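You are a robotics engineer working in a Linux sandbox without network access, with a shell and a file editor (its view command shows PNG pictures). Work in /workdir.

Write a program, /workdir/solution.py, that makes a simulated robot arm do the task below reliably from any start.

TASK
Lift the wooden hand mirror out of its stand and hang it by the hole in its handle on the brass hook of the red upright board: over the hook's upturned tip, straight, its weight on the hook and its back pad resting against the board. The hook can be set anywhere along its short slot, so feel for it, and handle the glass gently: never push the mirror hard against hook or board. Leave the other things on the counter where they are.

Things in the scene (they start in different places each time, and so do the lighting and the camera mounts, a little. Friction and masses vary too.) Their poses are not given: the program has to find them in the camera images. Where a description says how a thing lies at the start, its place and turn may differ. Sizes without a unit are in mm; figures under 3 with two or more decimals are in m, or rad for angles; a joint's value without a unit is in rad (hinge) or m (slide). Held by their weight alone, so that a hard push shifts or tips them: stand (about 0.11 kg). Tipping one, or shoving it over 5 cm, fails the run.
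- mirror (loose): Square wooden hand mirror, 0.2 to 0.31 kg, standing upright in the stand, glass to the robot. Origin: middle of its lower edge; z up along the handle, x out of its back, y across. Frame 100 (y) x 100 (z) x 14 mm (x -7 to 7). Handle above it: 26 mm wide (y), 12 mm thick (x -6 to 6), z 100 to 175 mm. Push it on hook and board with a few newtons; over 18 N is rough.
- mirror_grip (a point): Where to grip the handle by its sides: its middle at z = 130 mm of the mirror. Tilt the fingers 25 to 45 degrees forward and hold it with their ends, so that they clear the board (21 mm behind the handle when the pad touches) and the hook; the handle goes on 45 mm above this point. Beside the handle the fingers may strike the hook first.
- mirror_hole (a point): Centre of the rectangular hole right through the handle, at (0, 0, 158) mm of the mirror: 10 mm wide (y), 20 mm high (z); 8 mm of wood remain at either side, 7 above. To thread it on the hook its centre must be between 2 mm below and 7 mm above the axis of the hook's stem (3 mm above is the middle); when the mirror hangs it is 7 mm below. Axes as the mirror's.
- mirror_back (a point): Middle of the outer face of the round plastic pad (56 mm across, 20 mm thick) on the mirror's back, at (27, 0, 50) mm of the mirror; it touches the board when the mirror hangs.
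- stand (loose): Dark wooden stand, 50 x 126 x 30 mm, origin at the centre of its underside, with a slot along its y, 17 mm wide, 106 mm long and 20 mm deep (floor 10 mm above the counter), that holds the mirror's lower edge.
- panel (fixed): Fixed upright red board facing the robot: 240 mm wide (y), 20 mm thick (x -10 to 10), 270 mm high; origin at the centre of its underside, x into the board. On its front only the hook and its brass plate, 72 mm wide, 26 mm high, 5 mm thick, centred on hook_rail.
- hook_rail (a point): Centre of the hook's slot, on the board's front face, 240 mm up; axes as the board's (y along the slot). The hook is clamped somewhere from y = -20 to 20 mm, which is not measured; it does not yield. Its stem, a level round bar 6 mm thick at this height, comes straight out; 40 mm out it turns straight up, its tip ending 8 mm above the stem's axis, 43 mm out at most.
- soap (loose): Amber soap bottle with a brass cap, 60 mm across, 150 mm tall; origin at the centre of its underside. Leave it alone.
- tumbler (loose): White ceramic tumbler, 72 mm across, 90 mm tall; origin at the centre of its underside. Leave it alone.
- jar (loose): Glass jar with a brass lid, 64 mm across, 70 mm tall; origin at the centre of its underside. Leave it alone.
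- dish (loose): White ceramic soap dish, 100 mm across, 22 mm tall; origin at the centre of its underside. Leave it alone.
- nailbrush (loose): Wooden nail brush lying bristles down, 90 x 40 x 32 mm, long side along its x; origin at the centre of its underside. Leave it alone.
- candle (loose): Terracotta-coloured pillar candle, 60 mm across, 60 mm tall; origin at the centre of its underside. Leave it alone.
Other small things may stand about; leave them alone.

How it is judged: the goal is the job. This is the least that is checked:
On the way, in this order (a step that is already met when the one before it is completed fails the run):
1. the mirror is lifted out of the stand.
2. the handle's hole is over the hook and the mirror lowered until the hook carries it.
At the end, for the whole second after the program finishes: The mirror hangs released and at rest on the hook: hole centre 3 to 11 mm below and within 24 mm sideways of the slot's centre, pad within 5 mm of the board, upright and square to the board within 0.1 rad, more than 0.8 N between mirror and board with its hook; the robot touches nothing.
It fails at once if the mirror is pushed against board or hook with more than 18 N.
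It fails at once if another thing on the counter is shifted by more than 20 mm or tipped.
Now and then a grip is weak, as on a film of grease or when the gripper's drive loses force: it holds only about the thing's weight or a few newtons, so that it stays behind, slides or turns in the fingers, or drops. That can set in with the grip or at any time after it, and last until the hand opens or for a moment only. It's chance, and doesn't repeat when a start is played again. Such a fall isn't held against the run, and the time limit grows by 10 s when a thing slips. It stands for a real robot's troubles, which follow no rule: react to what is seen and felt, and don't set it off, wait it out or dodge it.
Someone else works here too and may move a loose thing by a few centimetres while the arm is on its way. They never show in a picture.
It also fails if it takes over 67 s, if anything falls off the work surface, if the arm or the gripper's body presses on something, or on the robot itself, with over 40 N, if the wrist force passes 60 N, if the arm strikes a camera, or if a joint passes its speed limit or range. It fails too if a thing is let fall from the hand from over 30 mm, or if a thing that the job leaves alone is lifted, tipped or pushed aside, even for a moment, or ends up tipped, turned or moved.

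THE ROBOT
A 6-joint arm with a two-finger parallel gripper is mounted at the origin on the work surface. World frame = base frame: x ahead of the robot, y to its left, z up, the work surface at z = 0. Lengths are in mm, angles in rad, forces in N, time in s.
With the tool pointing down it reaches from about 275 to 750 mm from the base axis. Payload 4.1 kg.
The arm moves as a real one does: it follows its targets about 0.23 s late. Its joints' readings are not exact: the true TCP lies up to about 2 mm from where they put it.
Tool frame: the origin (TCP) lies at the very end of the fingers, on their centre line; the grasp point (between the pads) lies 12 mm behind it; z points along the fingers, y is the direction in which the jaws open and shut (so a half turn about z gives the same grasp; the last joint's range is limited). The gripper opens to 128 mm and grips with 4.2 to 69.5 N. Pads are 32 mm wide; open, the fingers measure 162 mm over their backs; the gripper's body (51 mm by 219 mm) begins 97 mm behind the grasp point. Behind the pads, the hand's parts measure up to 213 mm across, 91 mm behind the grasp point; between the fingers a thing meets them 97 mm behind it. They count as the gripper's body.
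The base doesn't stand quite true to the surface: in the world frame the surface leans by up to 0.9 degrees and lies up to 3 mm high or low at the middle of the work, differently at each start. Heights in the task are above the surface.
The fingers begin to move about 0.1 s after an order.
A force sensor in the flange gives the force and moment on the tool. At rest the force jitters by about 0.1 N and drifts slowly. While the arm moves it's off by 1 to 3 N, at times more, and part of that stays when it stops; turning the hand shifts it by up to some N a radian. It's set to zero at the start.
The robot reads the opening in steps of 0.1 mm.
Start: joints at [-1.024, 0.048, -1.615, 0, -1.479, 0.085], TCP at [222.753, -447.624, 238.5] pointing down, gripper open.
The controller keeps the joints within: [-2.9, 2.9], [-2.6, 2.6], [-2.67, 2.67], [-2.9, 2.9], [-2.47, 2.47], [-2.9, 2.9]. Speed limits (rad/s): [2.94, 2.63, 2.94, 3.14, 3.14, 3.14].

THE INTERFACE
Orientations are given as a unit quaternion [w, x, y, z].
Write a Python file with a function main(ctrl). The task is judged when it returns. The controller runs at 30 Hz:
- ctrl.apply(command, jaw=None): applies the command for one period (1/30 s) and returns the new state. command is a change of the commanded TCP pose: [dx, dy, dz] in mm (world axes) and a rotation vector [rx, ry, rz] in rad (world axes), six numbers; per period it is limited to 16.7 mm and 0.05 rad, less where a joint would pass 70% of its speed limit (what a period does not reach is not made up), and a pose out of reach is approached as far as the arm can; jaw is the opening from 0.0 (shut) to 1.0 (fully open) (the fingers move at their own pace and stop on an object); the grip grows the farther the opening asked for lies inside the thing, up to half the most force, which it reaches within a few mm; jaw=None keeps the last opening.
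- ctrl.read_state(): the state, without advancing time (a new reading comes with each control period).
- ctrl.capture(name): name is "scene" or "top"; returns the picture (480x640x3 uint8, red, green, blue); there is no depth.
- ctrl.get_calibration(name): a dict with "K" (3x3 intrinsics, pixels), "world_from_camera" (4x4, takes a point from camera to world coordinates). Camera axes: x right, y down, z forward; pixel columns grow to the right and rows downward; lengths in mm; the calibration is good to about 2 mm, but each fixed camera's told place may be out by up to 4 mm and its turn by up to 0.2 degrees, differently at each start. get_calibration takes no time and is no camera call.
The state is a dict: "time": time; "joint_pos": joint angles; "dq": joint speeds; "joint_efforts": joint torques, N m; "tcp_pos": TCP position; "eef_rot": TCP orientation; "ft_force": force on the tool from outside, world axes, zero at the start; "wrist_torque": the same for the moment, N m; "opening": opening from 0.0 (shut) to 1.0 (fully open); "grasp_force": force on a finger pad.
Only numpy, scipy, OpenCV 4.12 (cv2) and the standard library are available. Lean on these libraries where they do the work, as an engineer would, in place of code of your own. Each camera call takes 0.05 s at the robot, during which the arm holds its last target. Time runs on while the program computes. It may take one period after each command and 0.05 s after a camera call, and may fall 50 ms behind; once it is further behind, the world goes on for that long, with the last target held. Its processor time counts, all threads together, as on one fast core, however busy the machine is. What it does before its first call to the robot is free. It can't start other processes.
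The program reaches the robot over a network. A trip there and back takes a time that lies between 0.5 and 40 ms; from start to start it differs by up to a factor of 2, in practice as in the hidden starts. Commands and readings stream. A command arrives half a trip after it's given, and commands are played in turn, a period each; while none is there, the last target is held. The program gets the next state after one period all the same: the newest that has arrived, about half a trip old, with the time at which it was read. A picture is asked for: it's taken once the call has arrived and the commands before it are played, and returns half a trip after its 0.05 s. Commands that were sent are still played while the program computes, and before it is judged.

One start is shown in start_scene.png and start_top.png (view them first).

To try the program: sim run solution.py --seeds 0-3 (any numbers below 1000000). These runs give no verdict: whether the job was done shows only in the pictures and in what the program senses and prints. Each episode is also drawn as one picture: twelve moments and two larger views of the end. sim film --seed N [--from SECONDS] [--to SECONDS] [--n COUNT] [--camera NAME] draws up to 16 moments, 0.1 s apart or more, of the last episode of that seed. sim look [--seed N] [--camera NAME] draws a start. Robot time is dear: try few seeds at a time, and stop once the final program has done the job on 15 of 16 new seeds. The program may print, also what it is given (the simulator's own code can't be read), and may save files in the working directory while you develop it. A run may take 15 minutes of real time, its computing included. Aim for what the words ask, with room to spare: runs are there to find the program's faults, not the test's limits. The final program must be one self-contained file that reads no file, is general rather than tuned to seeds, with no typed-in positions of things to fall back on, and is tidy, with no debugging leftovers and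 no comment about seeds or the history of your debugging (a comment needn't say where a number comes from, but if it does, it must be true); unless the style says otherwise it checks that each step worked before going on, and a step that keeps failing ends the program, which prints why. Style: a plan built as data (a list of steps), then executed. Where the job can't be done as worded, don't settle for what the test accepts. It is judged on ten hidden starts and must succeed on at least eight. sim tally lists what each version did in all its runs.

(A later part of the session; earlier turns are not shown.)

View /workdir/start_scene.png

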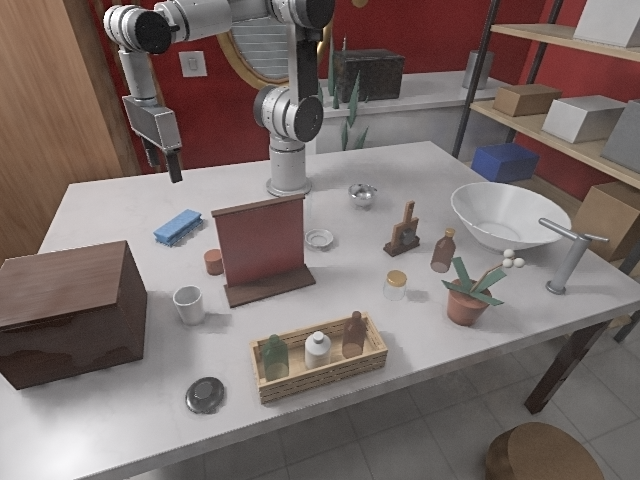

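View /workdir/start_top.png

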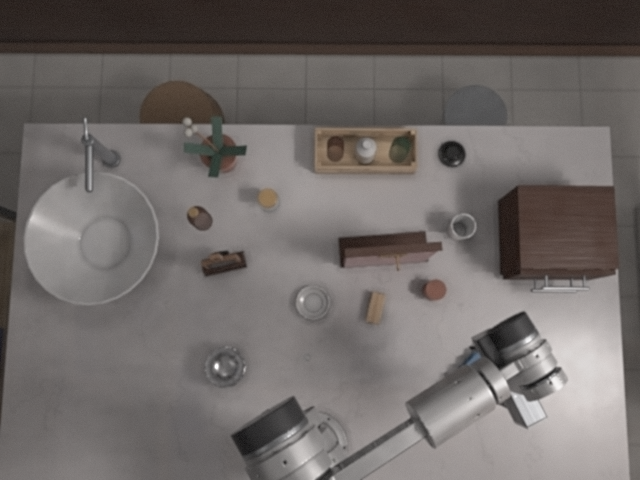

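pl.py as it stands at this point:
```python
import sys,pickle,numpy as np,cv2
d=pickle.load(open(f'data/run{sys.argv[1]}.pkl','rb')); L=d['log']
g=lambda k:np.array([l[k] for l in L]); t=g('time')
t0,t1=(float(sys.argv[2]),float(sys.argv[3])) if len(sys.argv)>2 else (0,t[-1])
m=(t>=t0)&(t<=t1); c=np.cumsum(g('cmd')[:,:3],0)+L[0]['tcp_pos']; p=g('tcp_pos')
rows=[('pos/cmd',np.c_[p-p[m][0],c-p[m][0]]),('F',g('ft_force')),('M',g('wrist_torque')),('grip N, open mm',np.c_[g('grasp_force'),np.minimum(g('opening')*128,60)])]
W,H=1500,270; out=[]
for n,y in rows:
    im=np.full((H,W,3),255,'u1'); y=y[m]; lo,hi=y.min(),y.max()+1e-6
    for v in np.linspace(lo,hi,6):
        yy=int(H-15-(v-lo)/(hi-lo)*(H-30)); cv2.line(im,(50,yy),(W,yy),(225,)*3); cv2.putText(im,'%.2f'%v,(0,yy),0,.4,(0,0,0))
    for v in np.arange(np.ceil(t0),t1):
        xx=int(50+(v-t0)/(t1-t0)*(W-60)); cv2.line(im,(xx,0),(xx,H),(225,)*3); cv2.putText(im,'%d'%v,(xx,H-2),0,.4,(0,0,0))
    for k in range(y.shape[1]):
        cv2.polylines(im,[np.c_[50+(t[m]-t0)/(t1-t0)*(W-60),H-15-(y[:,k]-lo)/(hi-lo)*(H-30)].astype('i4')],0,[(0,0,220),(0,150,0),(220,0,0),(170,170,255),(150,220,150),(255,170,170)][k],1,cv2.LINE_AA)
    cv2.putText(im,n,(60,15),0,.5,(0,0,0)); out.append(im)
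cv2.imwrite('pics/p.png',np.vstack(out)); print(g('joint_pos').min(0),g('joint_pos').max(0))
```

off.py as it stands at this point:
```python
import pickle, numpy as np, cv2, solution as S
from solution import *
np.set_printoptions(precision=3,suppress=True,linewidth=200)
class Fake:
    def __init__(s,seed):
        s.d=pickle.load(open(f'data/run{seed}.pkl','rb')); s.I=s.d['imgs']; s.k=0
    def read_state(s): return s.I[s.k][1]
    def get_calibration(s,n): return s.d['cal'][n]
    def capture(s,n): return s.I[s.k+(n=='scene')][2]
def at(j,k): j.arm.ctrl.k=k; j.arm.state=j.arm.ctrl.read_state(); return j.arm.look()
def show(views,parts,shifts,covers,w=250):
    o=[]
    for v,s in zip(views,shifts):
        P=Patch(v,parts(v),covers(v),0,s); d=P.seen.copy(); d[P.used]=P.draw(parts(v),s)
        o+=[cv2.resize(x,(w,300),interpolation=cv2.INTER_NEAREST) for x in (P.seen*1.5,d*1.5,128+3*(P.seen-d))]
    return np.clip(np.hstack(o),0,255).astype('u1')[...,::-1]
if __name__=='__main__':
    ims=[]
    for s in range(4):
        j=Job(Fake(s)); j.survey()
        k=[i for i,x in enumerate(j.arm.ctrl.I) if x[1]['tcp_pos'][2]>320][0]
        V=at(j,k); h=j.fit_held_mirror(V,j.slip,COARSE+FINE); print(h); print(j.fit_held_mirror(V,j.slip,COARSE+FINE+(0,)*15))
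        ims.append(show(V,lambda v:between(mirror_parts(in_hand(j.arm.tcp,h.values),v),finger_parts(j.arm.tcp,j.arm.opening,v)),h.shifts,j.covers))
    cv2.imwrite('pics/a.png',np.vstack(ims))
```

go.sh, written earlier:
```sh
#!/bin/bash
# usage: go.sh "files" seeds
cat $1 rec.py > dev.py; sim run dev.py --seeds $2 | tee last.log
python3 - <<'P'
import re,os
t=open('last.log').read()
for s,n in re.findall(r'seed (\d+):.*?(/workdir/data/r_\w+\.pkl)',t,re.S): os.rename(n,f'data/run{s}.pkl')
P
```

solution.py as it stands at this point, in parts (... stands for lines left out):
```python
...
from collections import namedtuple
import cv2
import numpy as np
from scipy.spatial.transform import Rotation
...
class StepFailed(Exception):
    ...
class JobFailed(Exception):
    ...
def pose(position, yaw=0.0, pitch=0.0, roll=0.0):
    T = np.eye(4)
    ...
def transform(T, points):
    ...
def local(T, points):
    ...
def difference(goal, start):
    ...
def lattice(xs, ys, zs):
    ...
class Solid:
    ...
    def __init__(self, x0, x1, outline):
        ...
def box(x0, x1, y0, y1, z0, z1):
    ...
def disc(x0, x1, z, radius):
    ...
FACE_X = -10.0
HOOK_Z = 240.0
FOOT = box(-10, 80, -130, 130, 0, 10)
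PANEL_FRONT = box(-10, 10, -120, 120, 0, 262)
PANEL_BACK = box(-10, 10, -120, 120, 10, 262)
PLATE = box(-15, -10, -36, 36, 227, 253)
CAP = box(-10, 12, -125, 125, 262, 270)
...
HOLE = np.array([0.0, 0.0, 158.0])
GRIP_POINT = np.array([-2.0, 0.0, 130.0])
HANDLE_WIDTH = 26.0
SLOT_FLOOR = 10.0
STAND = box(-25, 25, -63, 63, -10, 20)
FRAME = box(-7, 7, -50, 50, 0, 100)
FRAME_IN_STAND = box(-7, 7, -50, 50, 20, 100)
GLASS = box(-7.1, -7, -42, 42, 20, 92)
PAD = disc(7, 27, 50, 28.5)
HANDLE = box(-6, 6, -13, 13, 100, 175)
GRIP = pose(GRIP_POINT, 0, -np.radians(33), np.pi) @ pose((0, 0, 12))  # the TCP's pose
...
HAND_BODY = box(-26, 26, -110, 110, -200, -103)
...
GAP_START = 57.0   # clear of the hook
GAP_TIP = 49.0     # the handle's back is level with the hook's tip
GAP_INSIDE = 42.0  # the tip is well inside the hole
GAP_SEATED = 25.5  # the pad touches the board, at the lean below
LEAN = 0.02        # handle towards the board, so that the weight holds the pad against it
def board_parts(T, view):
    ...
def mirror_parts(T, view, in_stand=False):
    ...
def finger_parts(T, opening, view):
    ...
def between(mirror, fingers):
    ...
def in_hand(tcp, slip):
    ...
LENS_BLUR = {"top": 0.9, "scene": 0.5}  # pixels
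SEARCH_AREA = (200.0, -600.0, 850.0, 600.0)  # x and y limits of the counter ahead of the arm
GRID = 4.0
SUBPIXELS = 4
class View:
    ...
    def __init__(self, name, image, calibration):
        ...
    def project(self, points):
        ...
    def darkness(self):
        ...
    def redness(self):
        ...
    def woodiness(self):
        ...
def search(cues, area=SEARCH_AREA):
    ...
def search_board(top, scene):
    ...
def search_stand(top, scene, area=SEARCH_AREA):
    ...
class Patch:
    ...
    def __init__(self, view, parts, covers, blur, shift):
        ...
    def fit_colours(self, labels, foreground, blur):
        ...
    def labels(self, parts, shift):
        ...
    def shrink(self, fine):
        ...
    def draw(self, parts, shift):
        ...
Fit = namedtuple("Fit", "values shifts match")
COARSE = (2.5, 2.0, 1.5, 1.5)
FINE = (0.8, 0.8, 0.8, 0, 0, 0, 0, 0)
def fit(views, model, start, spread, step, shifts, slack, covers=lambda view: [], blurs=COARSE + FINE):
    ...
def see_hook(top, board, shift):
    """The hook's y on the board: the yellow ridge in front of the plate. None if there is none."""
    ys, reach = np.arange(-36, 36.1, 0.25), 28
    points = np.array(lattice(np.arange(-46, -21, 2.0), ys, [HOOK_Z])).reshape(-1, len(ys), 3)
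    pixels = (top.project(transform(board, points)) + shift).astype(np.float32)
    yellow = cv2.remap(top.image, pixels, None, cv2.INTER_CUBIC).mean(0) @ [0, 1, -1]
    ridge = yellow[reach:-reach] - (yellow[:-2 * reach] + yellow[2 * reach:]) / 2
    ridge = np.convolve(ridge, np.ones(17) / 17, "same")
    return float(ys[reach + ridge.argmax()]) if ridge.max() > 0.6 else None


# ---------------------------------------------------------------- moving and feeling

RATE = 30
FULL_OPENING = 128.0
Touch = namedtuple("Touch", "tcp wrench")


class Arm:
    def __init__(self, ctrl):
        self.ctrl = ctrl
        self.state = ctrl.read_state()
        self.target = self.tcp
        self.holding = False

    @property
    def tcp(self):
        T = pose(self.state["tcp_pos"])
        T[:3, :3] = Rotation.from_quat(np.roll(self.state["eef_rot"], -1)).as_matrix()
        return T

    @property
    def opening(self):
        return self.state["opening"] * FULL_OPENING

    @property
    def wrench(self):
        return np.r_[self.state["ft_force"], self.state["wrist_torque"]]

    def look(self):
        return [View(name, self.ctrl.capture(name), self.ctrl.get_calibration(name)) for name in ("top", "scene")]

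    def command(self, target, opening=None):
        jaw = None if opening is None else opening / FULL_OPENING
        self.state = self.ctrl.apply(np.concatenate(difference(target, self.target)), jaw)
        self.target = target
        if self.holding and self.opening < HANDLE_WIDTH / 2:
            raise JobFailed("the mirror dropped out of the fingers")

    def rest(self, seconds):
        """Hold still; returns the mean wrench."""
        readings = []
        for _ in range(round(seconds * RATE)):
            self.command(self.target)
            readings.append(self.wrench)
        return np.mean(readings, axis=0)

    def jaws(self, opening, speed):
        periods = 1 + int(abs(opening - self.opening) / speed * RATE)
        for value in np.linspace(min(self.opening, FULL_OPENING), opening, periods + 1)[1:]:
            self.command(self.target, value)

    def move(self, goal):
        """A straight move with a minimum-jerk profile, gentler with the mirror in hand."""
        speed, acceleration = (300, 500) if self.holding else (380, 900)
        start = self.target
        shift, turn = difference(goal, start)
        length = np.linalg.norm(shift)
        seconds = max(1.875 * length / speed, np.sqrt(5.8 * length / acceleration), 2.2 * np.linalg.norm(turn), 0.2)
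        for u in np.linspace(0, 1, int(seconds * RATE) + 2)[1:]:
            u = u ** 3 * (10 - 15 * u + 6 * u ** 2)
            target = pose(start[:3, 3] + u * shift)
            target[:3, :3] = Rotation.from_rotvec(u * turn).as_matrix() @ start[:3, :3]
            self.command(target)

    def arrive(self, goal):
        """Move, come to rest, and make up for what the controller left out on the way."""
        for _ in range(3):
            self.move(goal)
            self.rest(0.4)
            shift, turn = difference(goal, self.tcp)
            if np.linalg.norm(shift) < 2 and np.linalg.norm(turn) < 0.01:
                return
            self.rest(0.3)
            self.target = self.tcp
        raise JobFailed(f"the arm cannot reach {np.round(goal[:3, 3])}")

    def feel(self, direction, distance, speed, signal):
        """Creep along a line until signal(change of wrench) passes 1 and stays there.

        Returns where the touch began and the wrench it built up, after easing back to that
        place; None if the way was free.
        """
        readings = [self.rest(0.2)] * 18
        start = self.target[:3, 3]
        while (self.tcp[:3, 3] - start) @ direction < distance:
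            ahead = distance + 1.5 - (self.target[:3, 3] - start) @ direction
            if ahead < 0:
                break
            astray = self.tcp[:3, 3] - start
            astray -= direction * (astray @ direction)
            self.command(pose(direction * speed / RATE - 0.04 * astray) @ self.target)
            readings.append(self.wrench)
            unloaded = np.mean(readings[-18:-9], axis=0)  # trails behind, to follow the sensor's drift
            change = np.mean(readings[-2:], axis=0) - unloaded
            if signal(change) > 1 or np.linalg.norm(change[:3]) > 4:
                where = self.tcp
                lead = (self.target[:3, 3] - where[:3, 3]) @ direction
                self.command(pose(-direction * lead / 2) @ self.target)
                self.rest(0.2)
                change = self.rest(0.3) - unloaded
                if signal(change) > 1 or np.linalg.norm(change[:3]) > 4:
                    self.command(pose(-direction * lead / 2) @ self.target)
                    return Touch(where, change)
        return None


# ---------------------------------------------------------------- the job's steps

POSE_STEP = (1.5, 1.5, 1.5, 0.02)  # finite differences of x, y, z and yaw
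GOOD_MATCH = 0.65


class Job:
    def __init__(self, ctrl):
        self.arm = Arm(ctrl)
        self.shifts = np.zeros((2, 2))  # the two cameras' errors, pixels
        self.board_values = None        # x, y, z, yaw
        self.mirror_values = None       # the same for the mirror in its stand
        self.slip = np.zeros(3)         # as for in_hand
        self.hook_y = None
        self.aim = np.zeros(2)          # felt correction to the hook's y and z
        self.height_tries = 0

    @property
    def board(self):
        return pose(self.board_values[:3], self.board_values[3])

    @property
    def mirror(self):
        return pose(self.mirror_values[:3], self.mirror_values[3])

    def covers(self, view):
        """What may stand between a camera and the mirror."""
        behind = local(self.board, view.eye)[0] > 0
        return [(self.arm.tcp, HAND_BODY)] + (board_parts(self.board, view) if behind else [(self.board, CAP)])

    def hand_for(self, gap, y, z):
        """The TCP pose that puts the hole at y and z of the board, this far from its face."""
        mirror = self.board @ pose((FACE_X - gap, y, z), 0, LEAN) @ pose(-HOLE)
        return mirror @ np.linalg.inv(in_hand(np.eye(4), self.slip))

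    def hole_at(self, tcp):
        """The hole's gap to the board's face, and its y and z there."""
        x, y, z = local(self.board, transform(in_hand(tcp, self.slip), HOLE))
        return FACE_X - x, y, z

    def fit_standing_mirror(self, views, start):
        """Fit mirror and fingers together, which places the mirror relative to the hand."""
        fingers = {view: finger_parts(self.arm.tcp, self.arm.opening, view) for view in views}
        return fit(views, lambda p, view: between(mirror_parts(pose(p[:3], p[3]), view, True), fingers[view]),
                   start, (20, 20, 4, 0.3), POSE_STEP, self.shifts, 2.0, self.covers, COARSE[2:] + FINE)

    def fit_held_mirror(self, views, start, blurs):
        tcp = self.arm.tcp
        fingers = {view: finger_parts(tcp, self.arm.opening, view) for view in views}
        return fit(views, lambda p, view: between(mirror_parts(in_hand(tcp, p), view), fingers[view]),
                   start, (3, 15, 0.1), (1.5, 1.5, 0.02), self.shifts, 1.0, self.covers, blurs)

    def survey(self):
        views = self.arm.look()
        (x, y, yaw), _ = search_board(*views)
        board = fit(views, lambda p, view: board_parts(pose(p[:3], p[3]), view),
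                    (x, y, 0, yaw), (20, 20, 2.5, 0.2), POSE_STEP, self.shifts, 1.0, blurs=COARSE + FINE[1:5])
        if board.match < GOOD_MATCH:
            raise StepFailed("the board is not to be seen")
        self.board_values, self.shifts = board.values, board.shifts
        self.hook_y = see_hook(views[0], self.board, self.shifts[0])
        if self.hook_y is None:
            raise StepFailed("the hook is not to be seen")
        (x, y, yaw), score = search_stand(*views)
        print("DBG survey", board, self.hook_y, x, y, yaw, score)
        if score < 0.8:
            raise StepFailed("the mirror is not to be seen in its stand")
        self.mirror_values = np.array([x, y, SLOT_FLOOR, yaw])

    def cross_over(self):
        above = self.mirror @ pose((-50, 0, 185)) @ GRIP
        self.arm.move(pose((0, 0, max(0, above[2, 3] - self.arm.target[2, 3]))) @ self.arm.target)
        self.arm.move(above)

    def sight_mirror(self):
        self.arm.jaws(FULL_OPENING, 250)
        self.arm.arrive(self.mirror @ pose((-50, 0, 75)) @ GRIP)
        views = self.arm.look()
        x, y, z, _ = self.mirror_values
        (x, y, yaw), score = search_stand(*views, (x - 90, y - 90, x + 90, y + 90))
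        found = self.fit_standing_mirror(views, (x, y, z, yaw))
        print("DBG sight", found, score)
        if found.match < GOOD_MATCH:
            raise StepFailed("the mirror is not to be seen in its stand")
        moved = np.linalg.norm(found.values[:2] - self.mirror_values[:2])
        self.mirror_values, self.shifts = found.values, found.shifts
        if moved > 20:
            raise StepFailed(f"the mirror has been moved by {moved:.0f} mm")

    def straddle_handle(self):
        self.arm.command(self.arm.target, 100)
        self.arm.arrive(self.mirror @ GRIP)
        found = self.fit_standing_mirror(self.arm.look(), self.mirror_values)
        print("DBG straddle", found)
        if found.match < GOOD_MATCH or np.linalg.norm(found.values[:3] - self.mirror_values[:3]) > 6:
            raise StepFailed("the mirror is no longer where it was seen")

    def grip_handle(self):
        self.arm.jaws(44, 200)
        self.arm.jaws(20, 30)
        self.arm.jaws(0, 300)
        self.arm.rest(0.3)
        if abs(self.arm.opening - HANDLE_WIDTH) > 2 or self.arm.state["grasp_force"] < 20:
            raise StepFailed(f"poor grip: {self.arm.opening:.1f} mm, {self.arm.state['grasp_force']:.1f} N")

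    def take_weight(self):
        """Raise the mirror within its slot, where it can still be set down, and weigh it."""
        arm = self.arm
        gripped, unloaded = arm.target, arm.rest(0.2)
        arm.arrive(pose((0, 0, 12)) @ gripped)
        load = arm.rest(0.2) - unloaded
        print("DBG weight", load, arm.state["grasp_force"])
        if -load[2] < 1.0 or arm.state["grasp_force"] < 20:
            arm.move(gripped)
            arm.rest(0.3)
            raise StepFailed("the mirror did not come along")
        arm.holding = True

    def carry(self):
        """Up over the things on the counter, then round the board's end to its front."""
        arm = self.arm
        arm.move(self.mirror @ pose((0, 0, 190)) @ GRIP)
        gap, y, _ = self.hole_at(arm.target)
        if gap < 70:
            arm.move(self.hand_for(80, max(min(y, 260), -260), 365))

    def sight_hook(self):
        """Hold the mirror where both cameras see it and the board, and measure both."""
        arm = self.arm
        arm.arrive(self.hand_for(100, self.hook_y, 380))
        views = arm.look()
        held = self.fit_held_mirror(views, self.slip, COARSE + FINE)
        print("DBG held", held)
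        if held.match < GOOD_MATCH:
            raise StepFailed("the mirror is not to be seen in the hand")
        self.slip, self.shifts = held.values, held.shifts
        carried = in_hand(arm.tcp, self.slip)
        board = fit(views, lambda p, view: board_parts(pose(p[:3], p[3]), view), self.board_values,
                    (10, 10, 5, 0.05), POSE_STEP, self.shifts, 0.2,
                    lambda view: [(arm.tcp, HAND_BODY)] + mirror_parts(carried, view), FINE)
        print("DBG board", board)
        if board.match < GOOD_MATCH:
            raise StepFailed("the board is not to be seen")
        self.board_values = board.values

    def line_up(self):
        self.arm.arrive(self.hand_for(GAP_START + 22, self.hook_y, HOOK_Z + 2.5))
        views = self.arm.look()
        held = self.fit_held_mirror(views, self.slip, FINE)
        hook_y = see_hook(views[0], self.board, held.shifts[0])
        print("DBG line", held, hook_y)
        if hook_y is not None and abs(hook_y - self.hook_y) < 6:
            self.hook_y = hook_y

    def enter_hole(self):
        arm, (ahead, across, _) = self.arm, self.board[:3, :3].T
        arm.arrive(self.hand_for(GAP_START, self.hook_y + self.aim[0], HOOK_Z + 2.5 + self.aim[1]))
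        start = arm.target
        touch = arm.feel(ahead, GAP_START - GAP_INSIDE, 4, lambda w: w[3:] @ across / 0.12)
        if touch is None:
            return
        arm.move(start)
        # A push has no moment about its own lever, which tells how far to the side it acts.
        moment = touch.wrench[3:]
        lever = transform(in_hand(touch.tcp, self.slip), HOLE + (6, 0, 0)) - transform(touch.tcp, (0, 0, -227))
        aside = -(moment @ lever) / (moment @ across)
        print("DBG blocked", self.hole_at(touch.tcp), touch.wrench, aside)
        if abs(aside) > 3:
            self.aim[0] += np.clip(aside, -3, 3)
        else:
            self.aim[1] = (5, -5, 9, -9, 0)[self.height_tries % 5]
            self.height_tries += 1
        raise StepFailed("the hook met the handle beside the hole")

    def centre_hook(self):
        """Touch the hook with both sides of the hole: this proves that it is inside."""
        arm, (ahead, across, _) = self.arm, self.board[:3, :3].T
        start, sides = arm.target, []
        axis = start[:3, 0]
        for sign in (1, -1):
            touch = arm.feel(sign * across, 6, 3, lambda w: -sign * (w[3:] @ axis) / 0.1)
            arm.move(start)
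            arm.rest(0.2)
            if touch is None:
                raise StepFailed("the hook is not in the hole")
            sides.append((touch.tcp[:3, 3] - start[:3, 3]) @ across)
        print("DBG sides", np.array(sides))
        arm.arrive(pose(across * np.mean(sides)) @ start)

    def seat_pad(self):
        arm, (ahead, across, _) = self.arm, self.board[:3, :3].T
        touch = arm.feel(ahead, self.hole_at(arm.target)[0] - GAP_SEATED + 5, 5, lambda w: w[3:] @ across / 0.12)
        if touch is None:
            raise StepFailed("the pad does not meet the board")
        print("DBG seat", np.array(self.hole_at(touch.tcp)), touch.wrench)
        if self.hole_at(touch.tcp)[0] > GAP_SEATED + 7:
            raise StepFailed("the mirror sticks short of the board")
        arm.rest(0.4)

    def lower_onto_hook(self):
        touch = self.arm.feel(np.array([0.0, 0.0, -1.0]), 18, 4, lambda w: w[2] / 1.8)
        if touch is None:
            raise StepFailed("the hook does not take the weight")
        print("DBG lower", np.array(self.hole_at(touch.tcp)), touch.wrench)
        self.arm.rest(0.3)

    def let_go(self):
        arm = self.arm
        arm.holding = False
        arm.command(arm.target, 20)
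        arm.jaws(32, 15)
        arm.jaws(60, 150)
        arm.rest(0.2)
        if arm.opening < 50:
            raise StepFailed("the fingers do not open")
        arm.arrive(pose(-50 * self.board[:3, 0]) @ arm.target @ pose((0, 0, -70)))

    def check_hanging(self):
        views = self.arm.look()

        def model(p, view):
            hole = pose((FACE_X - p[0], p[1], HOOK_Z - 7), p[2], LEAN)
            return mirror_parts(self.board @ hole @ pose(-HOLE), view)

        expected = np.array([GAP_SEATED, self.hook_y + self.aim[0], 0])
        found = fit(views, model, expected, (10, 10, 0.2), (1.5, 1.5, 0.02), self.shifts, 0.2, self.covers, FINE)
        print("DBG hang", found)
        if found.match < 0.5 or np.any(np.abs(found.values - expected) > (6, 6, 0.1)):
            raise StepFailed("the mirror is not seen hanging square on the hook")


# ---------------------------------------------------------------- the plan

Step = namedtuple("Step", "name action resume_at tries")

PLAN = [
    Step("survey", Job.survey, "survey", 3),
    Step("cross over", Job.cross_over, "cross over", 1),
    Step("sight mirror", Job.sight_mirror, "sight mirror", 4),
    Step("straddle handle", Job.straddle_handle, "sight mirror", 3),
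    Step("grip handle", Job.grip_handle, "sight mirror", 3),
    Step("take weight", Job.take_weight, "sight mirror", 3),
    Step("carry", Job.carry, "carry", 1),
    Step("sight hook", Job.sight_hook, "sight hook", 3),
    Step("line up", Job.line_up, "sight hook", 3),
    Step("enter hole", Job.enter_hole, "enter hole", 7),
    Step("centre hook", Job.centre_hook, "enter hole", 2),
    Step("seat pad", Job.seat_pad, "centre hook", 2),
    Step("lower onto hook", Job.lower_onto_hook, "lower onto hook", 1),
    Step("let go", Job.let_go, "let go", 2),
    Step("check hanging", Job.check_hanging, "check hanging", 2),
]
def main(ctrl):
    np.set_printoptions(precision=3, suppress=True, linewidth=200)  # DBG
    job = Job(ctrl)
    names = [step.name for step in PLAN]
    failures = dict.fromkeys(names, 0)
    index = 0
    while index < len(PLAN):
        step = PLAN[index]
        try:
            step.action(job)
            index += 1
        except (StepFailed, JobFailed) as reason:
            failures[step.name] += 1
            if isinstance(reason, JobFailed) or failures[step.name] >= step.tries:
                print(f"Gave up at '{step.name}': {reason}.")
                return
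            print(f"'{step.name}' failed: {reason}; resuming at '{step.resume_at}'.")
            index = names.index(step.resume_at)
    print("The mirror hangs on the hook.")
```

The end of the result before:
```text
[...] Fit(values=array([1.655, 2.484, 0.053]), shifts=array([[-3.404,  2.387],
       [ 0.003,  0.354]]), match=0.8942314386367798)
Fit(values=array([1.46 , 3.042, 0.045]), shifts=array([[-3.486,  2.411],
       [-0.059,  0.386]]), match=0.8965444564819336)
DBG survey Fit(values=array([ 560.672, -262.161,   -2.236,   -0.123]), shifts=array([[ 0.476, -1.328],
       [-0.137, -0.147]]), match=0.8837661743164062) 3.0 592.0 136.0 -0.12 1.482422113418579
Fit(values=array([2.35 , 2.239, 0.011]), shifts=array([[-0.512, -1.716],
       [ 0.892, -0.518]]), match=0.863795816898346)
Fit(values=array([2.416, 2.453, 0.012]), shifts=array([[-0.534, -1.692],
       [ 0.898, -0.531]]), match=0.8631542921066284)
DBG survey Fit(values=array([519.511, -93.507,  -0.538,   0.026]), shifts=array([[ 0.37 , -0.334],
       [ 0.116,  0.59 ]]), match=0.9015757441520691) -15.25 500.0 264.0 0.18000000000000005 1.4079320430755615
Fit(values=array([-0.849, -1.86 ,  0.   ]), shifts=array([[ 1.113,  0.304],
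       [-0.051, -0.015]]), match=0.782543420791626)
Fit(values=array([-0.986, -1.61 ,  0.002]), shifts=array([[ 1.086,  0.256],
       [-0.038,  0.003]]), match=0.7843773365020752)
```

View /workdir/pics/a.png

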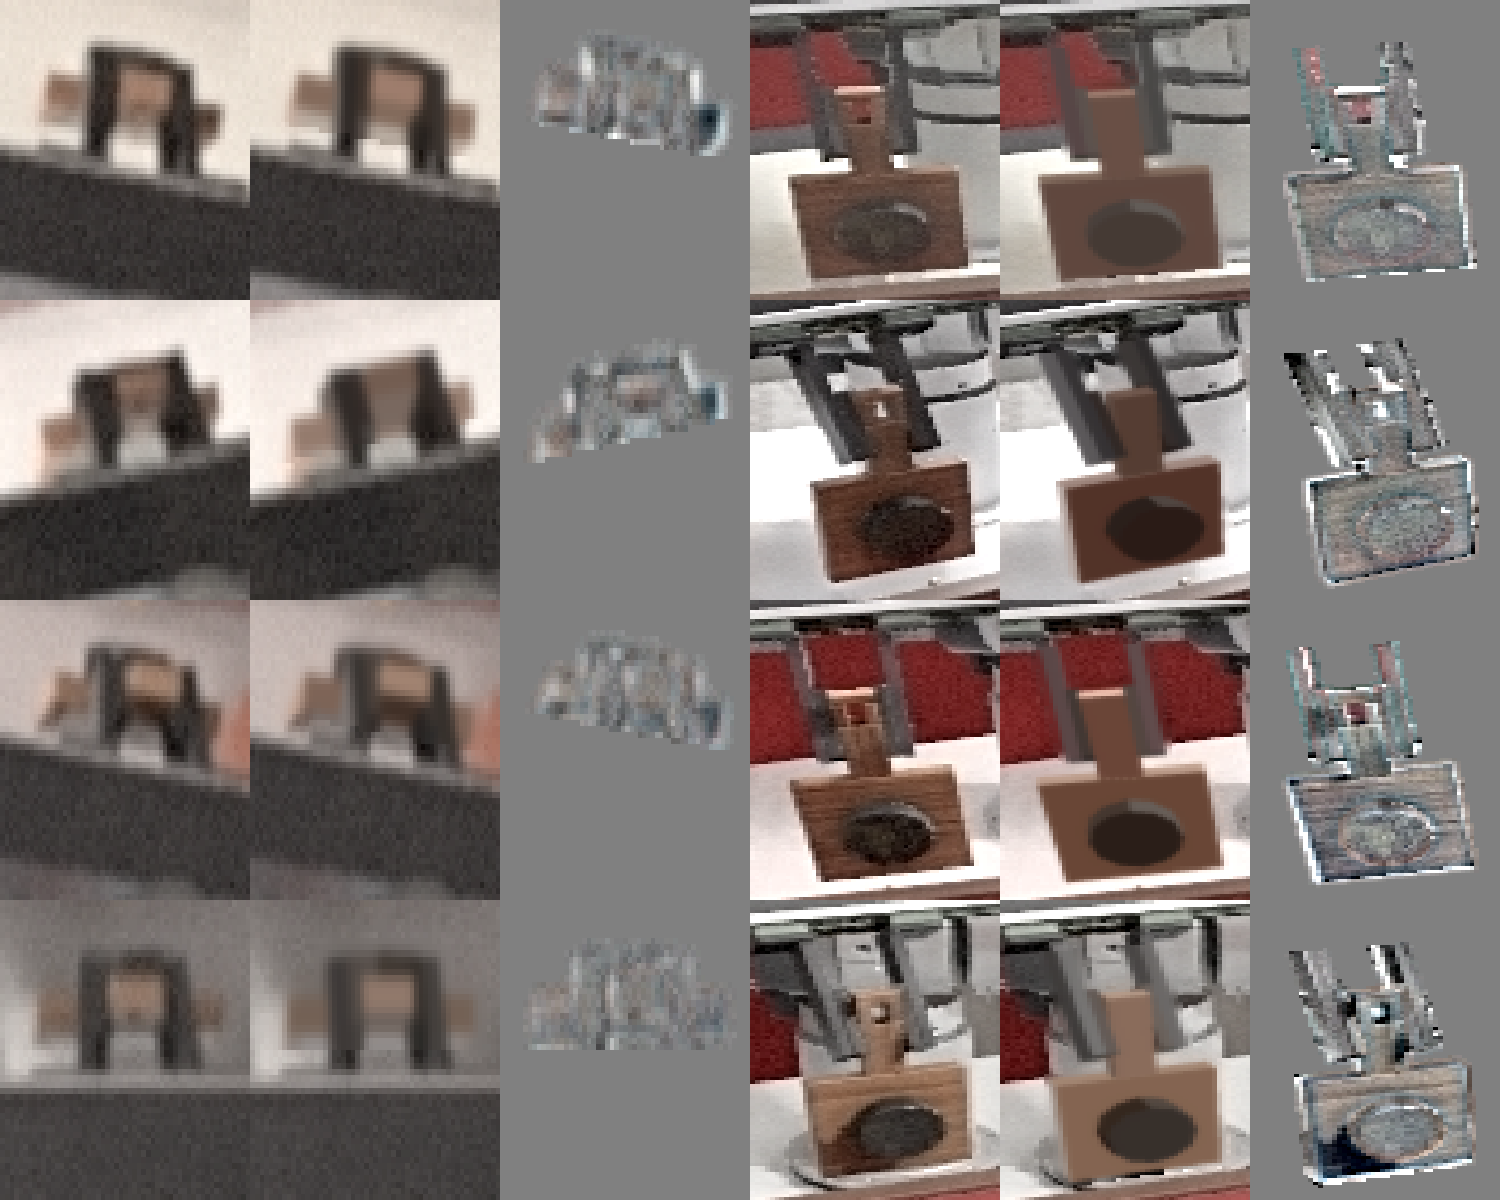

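```bash
cd /workdir; python3 pl.py 1 22 42; cat > t6.py <<'E'
from off import *
ims=[]
for s in range(4):
    j=Job(Fake(s)); j.survey()
    k=[i for i,x in enumerate(j.arm.ctrl.I) if x[1]['tcp_pos'][2]>320][0]
    V=at(j,k); h=j.fit_held_mirror(V,j.slip,COARSE+FINE); car=in_hand(j.arm.tcp,h.values)
    cov=lambda view: [(j.arm.tcp, HAND_BODY)] + mirror_parts(car, view)
    bm=lambda p,v:board_parts(pose(p[:3],p[3])@pose((0,0,240),0,p[4],p[5])@pose((0,0,-240)),v)
    for sp,n in((1e-4,0),(1e-4,15),(.01,0),(.01,15)):
        b=fit(V,bm,np.r_[j.board_values,0,0],(10,10,5,.05,sp,sp),POSE_STEP+(.01,.01),h.shifts,.1,cov,FINE+(0,)*n); print(b.values,b.match)
    ims.append(show(V,lambda v:bm(b.values,v),b.shifts,cov))
cv2.imwrite('pics/a.png',np.vstack(ims))
E
python3 t6.py
```

View /workdir/pics/p.png

View /workdir/pics/a.png

```text
[-1.02410902 -0.57201466 -2.0455929  -0.55022488 -1.6366992  -0.80441065] [ 0.74619774  0.07502192 -1.46147804  0.4405565  -0.60863702  1.08595526]
DBG survey Fit(values=array([ 541.354, -209.228,    2.647,   -0.149]), shifts=array([[-0.318, -1.602],
       [-0.584, -1.07 ]]), match=0.895522952079773) 11.25 532.0 308.0 0.18000000000000005 1.3798632621765137
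[ 544.405 -211.618    0.187   -0.149   -0.       0.   ] 0.8938282132148743
[ 544.408 -211.63     0.197   -0.149   -0.       0.   ] 0.893456757068634
[ 543.751 -212.242   -0.03    -0.15    -0.003    0.005] 0.8956694602966309
[ 543.749 -212.252   -0.017   -0.15    -0.003    0.005] 0.8957890868186951
DBG survey Fit(values=array([ 631.938, -144.592,   -4.023,    0.135]), shifts=array([[-1.148, -0.005],
       [-1.46 ,  1.505]]), match=0.8421772718429565) -6.75 600.0 248.0 -0.05999999999999994 1.2924894094467163
[ 638.325 -150.938   -1.918    0.134    0.      -0.   ] 0.8368623852729797
[ 638.258 -151.333   -2.12     0.134    0.      -0.   ] 0.8396199941635132
[ 639.036 -149.812   -1.061    0.132    0.007   -0.005] 0.8405364751815796
[ 639.129 -150.556   -1.18     0.132    0.007   -0.003] 0.8411978483200073
DBG survey Fit(values=array([ 560.672, -262.161,   -2.236,   -0.123]), shifts=array([[ 0.476, -1.328],
       [-0.137, -0.147]]), match=0.8837661743164062) 3.0 592.0 136.0 -0.12 1.482422113418579
[ 559.606 -264.923   -3.296   -0.123   -0.       0.   ] 0.890414834022522
[ 559.614 -264.939   -3.281   -0.123   -0.       0.   ] 0.8902273178100586
[ 559.395 -266.079   -3.549   -0.124   -0.001    0.006] 0.891631007194519
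[ 559.439 -266.09    -3.448   -0.124   -0.       0.006] 0.8915600776672363
DBG survey Fit(values=array([519.511, -93.507,  -0.538,   0.026]), shifts=array([[ 0.37 , -0.334],
       [ 0.116,  0.59 ]]), match=0.9015757441520691) -15.25 500.0 264.0 0.18000000000000005 1.4079320430755615
[521.394 -92.09   -1.398   0.025  -0.      0.   ] 0.8965983390808105
[521.427 -92.102  -1.33    0.025  -0.      0.   ] 0.8966414928436279
[518.807 -92.11   -2.5     0.023  -0.012   0.002] 0.9003342986106873
[518.836 -92.098  -2.528   0.024  -0.011   0.001] 0.9000512361526489
```

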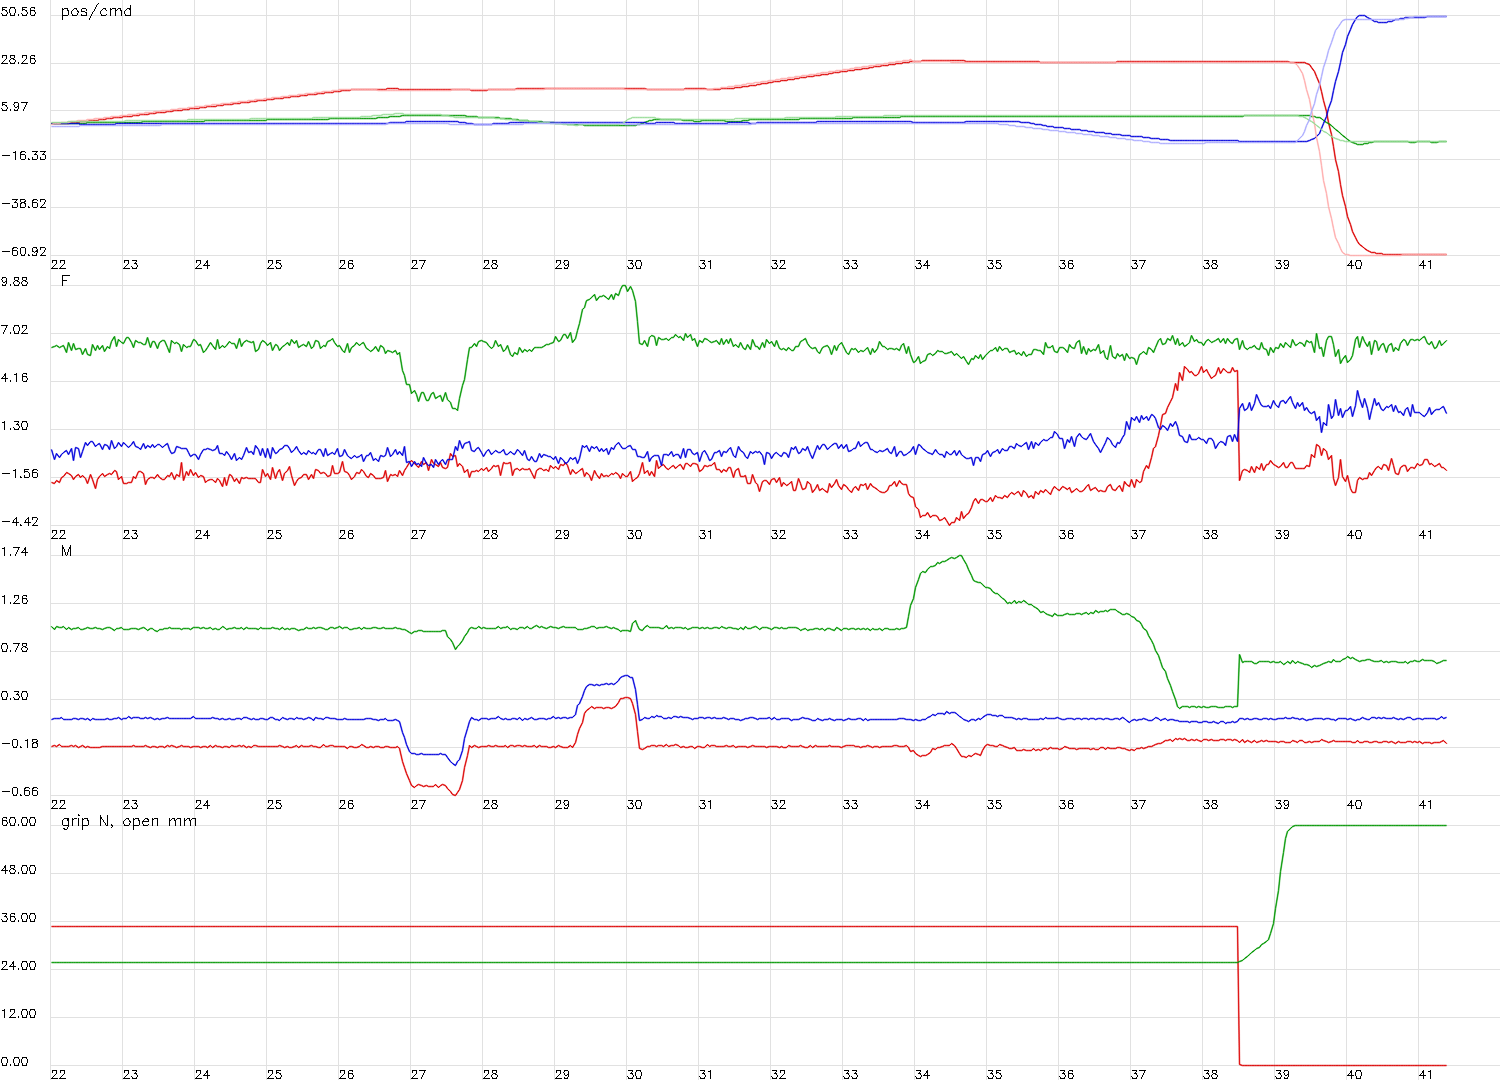

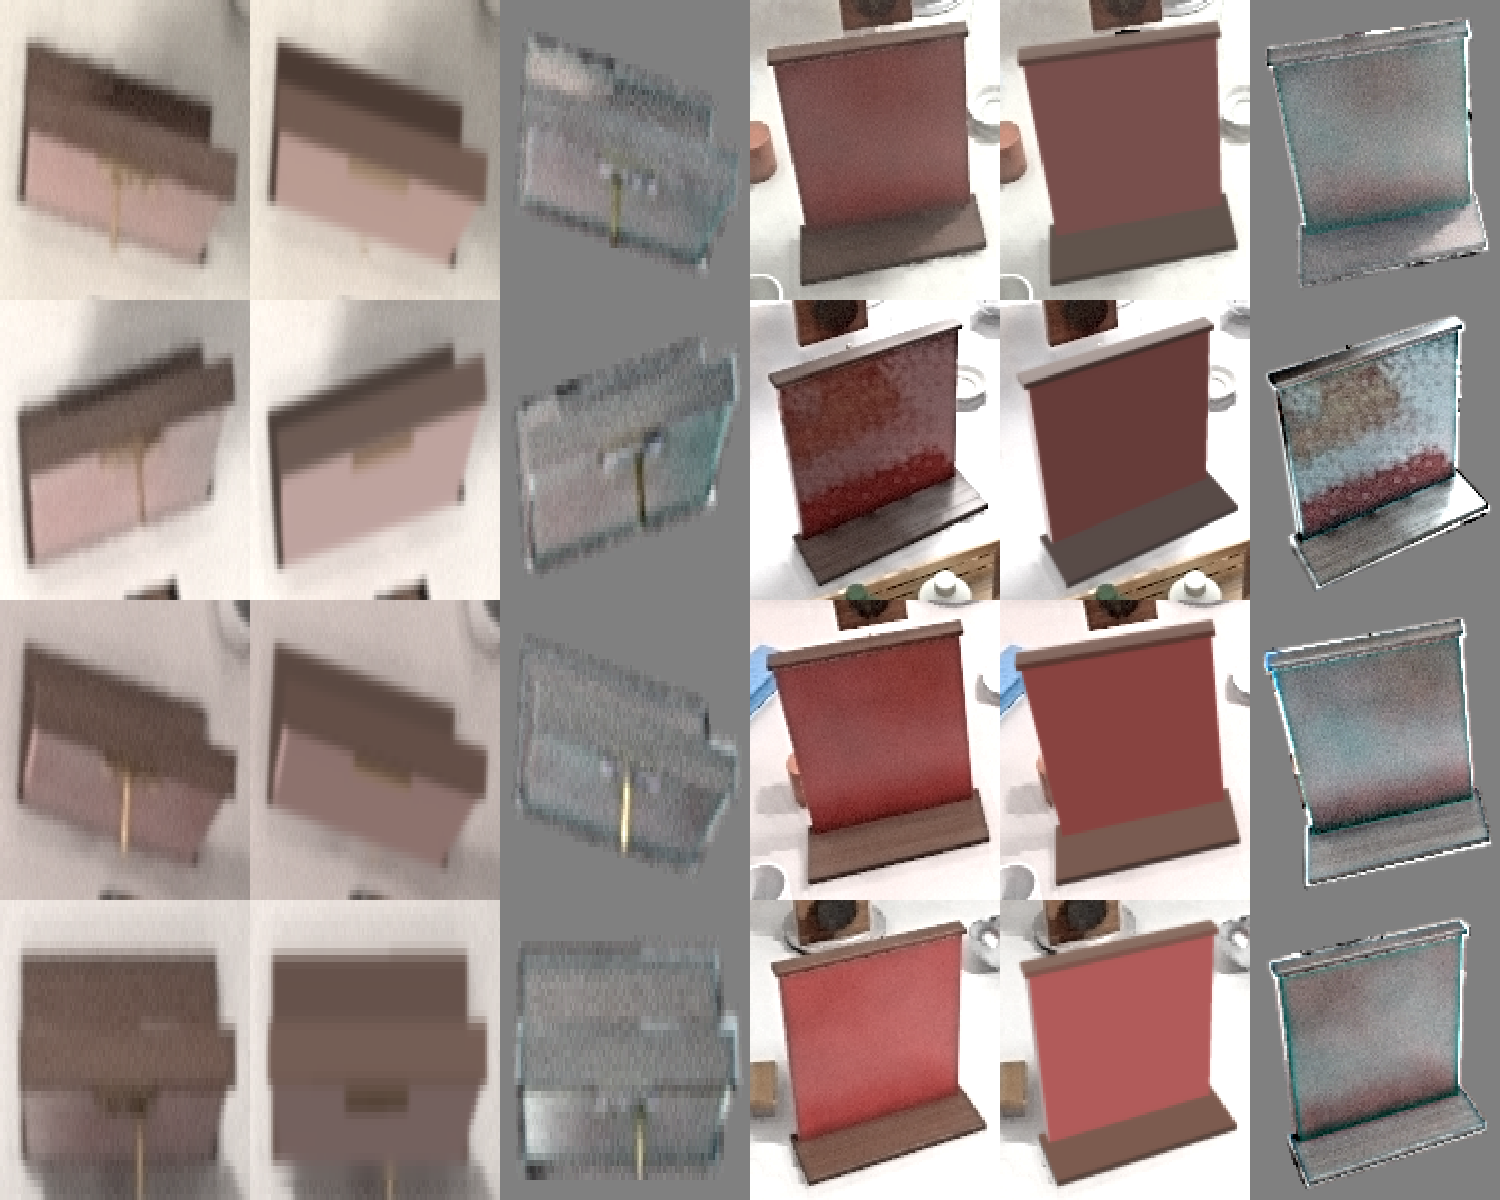

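```bash
cd /workdir; python3 - <<'E'
s=open('solution.py').read()
def rep(a,b):
    global s
    assert s.count(a)==1,a
    s=s.replace(a,b)
def cut(a,b,new):
    global s
    i=s.index(a); k=s.index(b,i); s=s[:i]+new+s[k:]
cut("    def fit_held_mirror","    def survey",'''    def fit_held_mirror(self, views, start, turn_spread, blurs):
        tcp = self.arm.tcp
        fingers = {view: finger_parts(tcp, self.arm.opening, view) for view in views}
        return fit(views, lambda p, view: between(mirror_parts(in_hand(tcp, p), view), fingers[view]),
                   start, (3, 15, turn_spread), (1.5, 1.5, 0.02), self.shifts, 1.0, self.covers, blurs)

''')
cut("        held = self.fit_held_mirror(views, self.slip, COARSE","    def enter_hole",'''        held = self.fit_held_mirror(views, self.slip, 0.1, COARSE + FINE[1:5])
        print("DBG held", held)
        if abs(held.values[2]) < 0.07:  # a smaller turn in the fingers cannot be told from none
            held = self.fit_held_mirror(views, held.values * (1, 1, 0), 1e-4, FINE)
        print("DBG held", held)
        if held.match < GOOD_MATCH:
            raise StepFailed("the mirror is not to be seen in the hand")
        self.slip, self.shifts = held.values, held.shifts

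        def leaning_board(p, view):
            lean = pose((0, 0, HOOK_Z), 0, *p[4:]) @ pose((0, 0, -HOOK_Z))
            return board_parts(pose(p[:3], p[3]) @ lean, view)

        carried = in_hand(arm.tcp, self.slip)
        board = fit(views, leaning_board, (*self.board_values, 0, 0), (10, 10, 5, 0.05, 0.01, 0.01),
                    POSE_STEP + (0.01, 0.01), self.shifts, 0.1,
                    lambda view: [(arm.tcp, HAND_BODY)] + mirror_parts(carried, view), COARSE[3:] + FINE[1:7])
        if board.match < GOOD_MATCH:
            raise StepFailed("the board is not to be seen")
        self.board_values = board.values[:4]
        hook_y = see_hook(views[0], self.board, self.shifts[0])
        print("DBG board", board, hook_y)
        if hook_y is not None and abs(hook_y - self.hook_y) < 5:
            self.hook_y = hook_y

    def line_up(self):
        self.arm.move(self.hand_for(GAP_START + 22, self.hook_y, HOOK_Z + 2.5))

''')
rep('''        print("DBG lower", np.array(self.hole_at(touch.tcp)), touch.wrench)
''','''        print("DBG lower", np.array(self.hole_at(touch.tcp)), touch.wrench)
        if touch.wrench[:3] @ self.board[:3, 0] > max(1.5, touch.wrench[2]):
            gap, y, z = self.hole_at(start)
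            self.slip[2] -= 0.05
            self.arm.arrive(self.hand_for(gap + 1, y, z))
            raise StepFailed("the handle leans out and rides on the hook's tip")
''')
rep('''    def lower_onto_hook(self):
''','''    def lower_onto_hook(self):
        start = self.arm.target
''')
rep('Job.lower_onto_hook, "lower onto hook", 1','Job.lower_onto_hook, "seat pad", 3')
rep("    job = Job(ctrl)\n","    Fit.__repr__ = lambda f: f'{f.values} {f.shifts.ravel()} {f.match:.2f}'  # DBG\n    job = Job(ctrl)\n")
rep('"DBG blocked", self.hole_at(touch.tcp)','"DBG blocked", np.array(self.hole_at(touch.tcp))')
open('solution.py','w').write(s)
E
./go.sh solution.py 4-9
```

```text
seed 4: ran (42.04 s, 1.87 s of it while the program computed)
  peaks (forces smoothed over 0.04 s; joint_speed as a share of its limit): {'wrist_N': 10.32, 'joint_speed': 0.46}
  printed:
    DBG survey [671.559 -65.057   0.414  -0.125] [ 1.078 -0.338  0.345 -0.422] 0.85 4.75 480.0 160.0 0.18000000000000005 1.4800807237625122
    DBG sight [485.453 160.933  11.333   0.206] [ 0.384  2.056 -0.785 -1.629] 0.85 1.4438341856002808
    DBG straddle [485.083 162.497  10.143   0.229] [ 0.744  2.013 -0.975 -1.754] 0.85
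    DBG weight [-0.346  0.415 -3.1    0.079  0.367  0.028] 34.73417937755585
    DBG held [ 0.702 -0.497 -0.017] [ 0.24   2.858 -0.77  -2.   ] 0.87
    DBG held [ 1.24   0.939 -0.   ] [ 0.273  2.838 -0.815 -2.007] 0.88
    DBG board [679.97  -65.394   0.864  -0.116  -0.002  -0.002] [ 0.309  2.829 -0.789 -2.015] 0.83 2.75
    DBG sides [ 3.174 -1.018]
    DBG seat [ 25.533   4.089 243.119] [-4.908  1.293  0.377  0.167  1.082  0.012]
    DBG lower [ 25.541   4.305 232.515] [-5.712  1.306  6.906  0.185  0.443  0.081]
    DBG hang [23.523  3.62  -0.01 ] [ 0.279  2.837 -0.815 -2.007] 0.65
    The mirror hangs on the hook.
    /workdir/data/r_605005.pkl
seed 5: ran (51.43 s, 2.52 s of it while the program computed)
  peaks (forces smoothed over 0.04 s; joint_speed as a share of its limit): {'wrist_N': 11.01, 'joint_speed': 0.43}
  printed:
    DBG survey [ 593.32  -229.45    -2.52    -0.062] [-0.383 -0.069 -0.245  0.766] 0.88 -18.25 588.0 192.0 -0.18 1.399278998374939
    DBG sight [590.49  200.381   9.045  -0.221] [-0.243  1.008 -0.746 -0.68 ] 0.81 1.3253778219223022
    DBG straddle [590.181 201.12    9.155  -0.201] [ 0.103  1.124 -0.874 -0.663] 0.82
    'grip handle' failed: poor grip: 25.8 mm, 12.7 N; resuming at 'sight mirror'.
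    DBG sight [590.192 200.025   8.91   -0.219] [-0.086  1.003 -0.839 -0.676] 0.81 1.3323321342468262
    DBG straddle [589.756 199.655   8.971  -0.209] [ 0.034  1.061 -0.743 -0.744] 0.82
    DBG weight [ 0.316 -0.827 -3.924 -0.185  0.367 -0.044] 34.65618073940277
    DBG held [2.446 0.612 0.064] [-0.541  1.398 -0.242 -1.155] 0.88
    DBG held [0.712 2.133 0.   ] [-0.528  1.668 -0.382 -1.202] 0.89
    DBG board [ 597.872 -231.118   -5.06    -0.066   -0.004    0.007] [-0.516  1.644 -0.384 -1.211] 0.89 -18.75
    DBG sides [ 2.592 -1.561]
    DBG seat [ 26.014 -17.744 243.403] [-4.029  0.437  0.424  0.044  0.915 -0.014]
    DBG lower [ 25.96  -17.478 231.525] [-5.797  1.84   8.773  0.341  0.168  0.211]
    DBG hang [ 24.777 -18.255  -0.02 ] [-0.531  1.67  -0.382 -1.202] 0.69
    The mirror hangs on the hook.
    /workdir/data/r_bb8009.pkl
seed 6: ran (44.58 s, 1.8 s of it while the program computed)
  peaks (forces smoothed over 0.04 s; joint_speed as a share of its limit): {'wrist_N': 10.03, 'joint_speed': 0.41}
  printed:
    DBG survey [578.897 -96.223  -0.73   -0.03 ] [ 0.995 -0.576  0.288 -0.195] 0.89 18.75 612.0 320.0 0.12 1.3593058586120605
    DBG sight [616.218 323.366   9.975   0.113] [ 1.381  1.76  -0.527 -0.539] 0.86 1.3772481679916382
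    DBG straddle [614.988 323.708   9.888   0.133] [ 1.203  1.638 -0.447 -0.409] 0.87
    DBG weight [ 0.072  0.181 -3.211 -0.034  0.341  0.021] 34.74983811378479
    DBG held [ 0.628 -0.567  0.04 ] [ 0.644  1.328 -0.203 -0.828] 0.89
    DBG held [-0.934  1.558  0.   ] [ 0.647  1.479 -0.307 -0.854] 0.89
    DBG board [585.034 -97.145   1.164  -0.032   0.005  -0.   ] [ 0.66   1.459 -0.308 -0.868] 0.90 18.75
    DBG sides [ 3.1   -1.079]
    DBG seat [ 27.179  19.971 243.144] [-5.064  0.31   0.291  0.065  1.019  0.03 ]
    DBG lower [ 27.227  20.117 232.231] [-4.552  0.421  5.574  0.054  0.219  0.035]
    DBG hang [25.455 19.345 -0.005] [ 0.646  1.477 -0.307 -0.854] 0.73
    The mirror hangs on the hook.
    /workdir/data/r_f2c860.pkl
seed 7: ran (43.18 s, 1.82 s of it while the program computed)
  peaks (forces smoothed over 0.04 s; joint_speed as a share of its limit): {'wrist_N': 8.38, 'joint_speed': 0.4}
  printed:
    DBG survey [ 655.352 -102.413    0.634   -0.073] [ 0.161 -0.796  0.348 -0.691] 0.89 -9.0 580.0 220.0 0.12 1.3798667192459106
    DBG sight [584.705 218.345  12.089   0.174] [ 0.917  1.256 -0.162 -1.033] 0.83 1.342727780342102
    DBG straddle [585.017 219.168  11.661   0.172] [ 0.974  1.202 -0.352 -1.181] 0.84
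    DBG weight [ 0.347 -0.344 -3.052 -0.238  0.276 -0.039] 34.72524583339691
    DBG held [2.119 1.603 0.03 ] [ 0.482  1.62   0.059 -1.338] 0.79
    DBG held [1.967 2.817 0.   ] [ 0.492  1.39  -0.059 -1.388] 0.77
    DBG board [ 659.182 -103.225    1.888   -0.077   -0.008    0.009] [ 0.465  1.355 -0.093 -1.399] 0.88 -7.0
    DBG sides [ 2.031 -2.131]
    DBG seat [ 25.79   -6.794 243.202] [-3.761  0.096  0.765  0.081  0.904  0.06 ]
    DBG lower [ 25.748  -6.526 231.193] [-5.602  0.882  7.513  0.074  0.257  0.097]
    DBG hang [25.38  -6.627 -0.021] [ 0.488  1.394 -0.059 -1.388] 0.66
    The mirror hangs on the hook.
    /workdir/data/r_dd0a08.pkl
seed 8: ran (41.87 s, 1.83 s of it while the program computed)
  peaks (forces smoothed over 0.04 s; joint_speed as a share of its limit): {'wrist_N': 9.44, 'joint_speed': 0.53}
  printed:
    DBG survey [ 586.113 -102.004   -3.703    0.083] [ 0.7    0.086 -0.12   0.697] 0.89 13.75 492.0 204.0 -0.18 1.5456230640411377
    DBG sight [489.937 204.494   7.666  -0.2  ] [0.235 0.56  0.045 1.119] 0.85 1.4575263261795044
    DBG straddle [489.635 205.076   7.38   -0.203] [0.499 0.679 0.005 1.112] 0.85
    DBG weight [ 0.355 -0.004 -2.693  0.275  0.254  0.046] 34.74151968955994
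    DBG held [0.928 1.065 0.023] [0.32  0.935 0.619 0.861] 0.89
    DBG held [-0.098  2.132  0.   ] [0.311 0.999 0.516 0.732] 0.90
    DBG board [ 588.015 -103.433   -1.955    0.089    0.001   -0.001] [0.286 0.972 0.479 0.724] 0.88 14.0
    DBG sides [ 2.983 -1.2  ]
    DBG seat [ 26.197  15.101 242.964] [-4.433 -0.845  0.44  -0.098  0.952 -0.008]
    DBG lower [ 26.222  15.456 233.519] [-6.782  0.175  7.315  0.066  0.515  0.058]
    DBG hang [24.67  14.74   0.025] [0.308 0.992 0.516 0.732] 0.63
    The mirror hangs on the hook.
    /workdir/data/r_ae2c73.pkl
seed 9: ran (43.39 s, 2.05 s of it while the program computed)
  peaks (forces smoothed over 0.04 s; joint_speed as a share of its limit): {'wrist_N': 11.39, 'joint_speed': 0.56}
  printed:
    DBG survey [ 608.521 -245.794   -0.565    0.084] [ 0.457 -1.218 -0.462 -0.314] 0.88 10.5 484.0 260.0 -0.18 1.4039922952651978
    DBG sight [482.27  268.968   4.991  -0.239] [-0.348 -1.18  -0.221 -1.384] 0.83 1.369444727897644
    DBG straddle [481.257 268.737   5.309  -0.224] [-0.402 -1.229  0.027 -1.266] 0.84
    DBG weight [ 0.259  0.214 -3.361  0.357  0.245  0.067] 34.6938818693161
    DBG held [0.31  1.664 0.019] [-0.637 -1.151  0.263 -1.518] 0.88
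    DBG held [0.126 2.232 0.   ] [-0.693 -1.025  0.176 -1.528] 0.88
    DBG board [ 610.751 -247.869   -1.995    0.083    0.008   -0.004] [-0.671 -1.042  0.184 -1.537] 0.89 10.0
    DBG sides [ 1.489 -2.642]
    DBG seat [ 26.001   9.647 243.005] [-4.677 -0.272  1.112 -0.088  0.968  0.002]
    DBG lower [ 25.925  10.019 232.242] [-6.276  0.477  7.471  0.178  0.536  0.155]
    DBG hang [25.155  8.66   0.004] [-0.692 -1.029  0.176 -1.528] 0.73
    The mirror hangs on the hook.
    /workdir/data/r_5073e5.pkl
seed 4 drawn, picture: /workdir/pics/film_24_4.png
seed 5 drawn, picture: /workdir/pics/film_24_5.png
seed 6 drawn, picture: /workdir/pics/film_24_6.png
seed 7 drawn, picture: /workdir/pics/film_24_7.png
seed 8 drawn, picture: /workdir/pics/film_24_8.png
seed 9 drawn, picture: /workdir/pics/film_24_9.png
6 run
```

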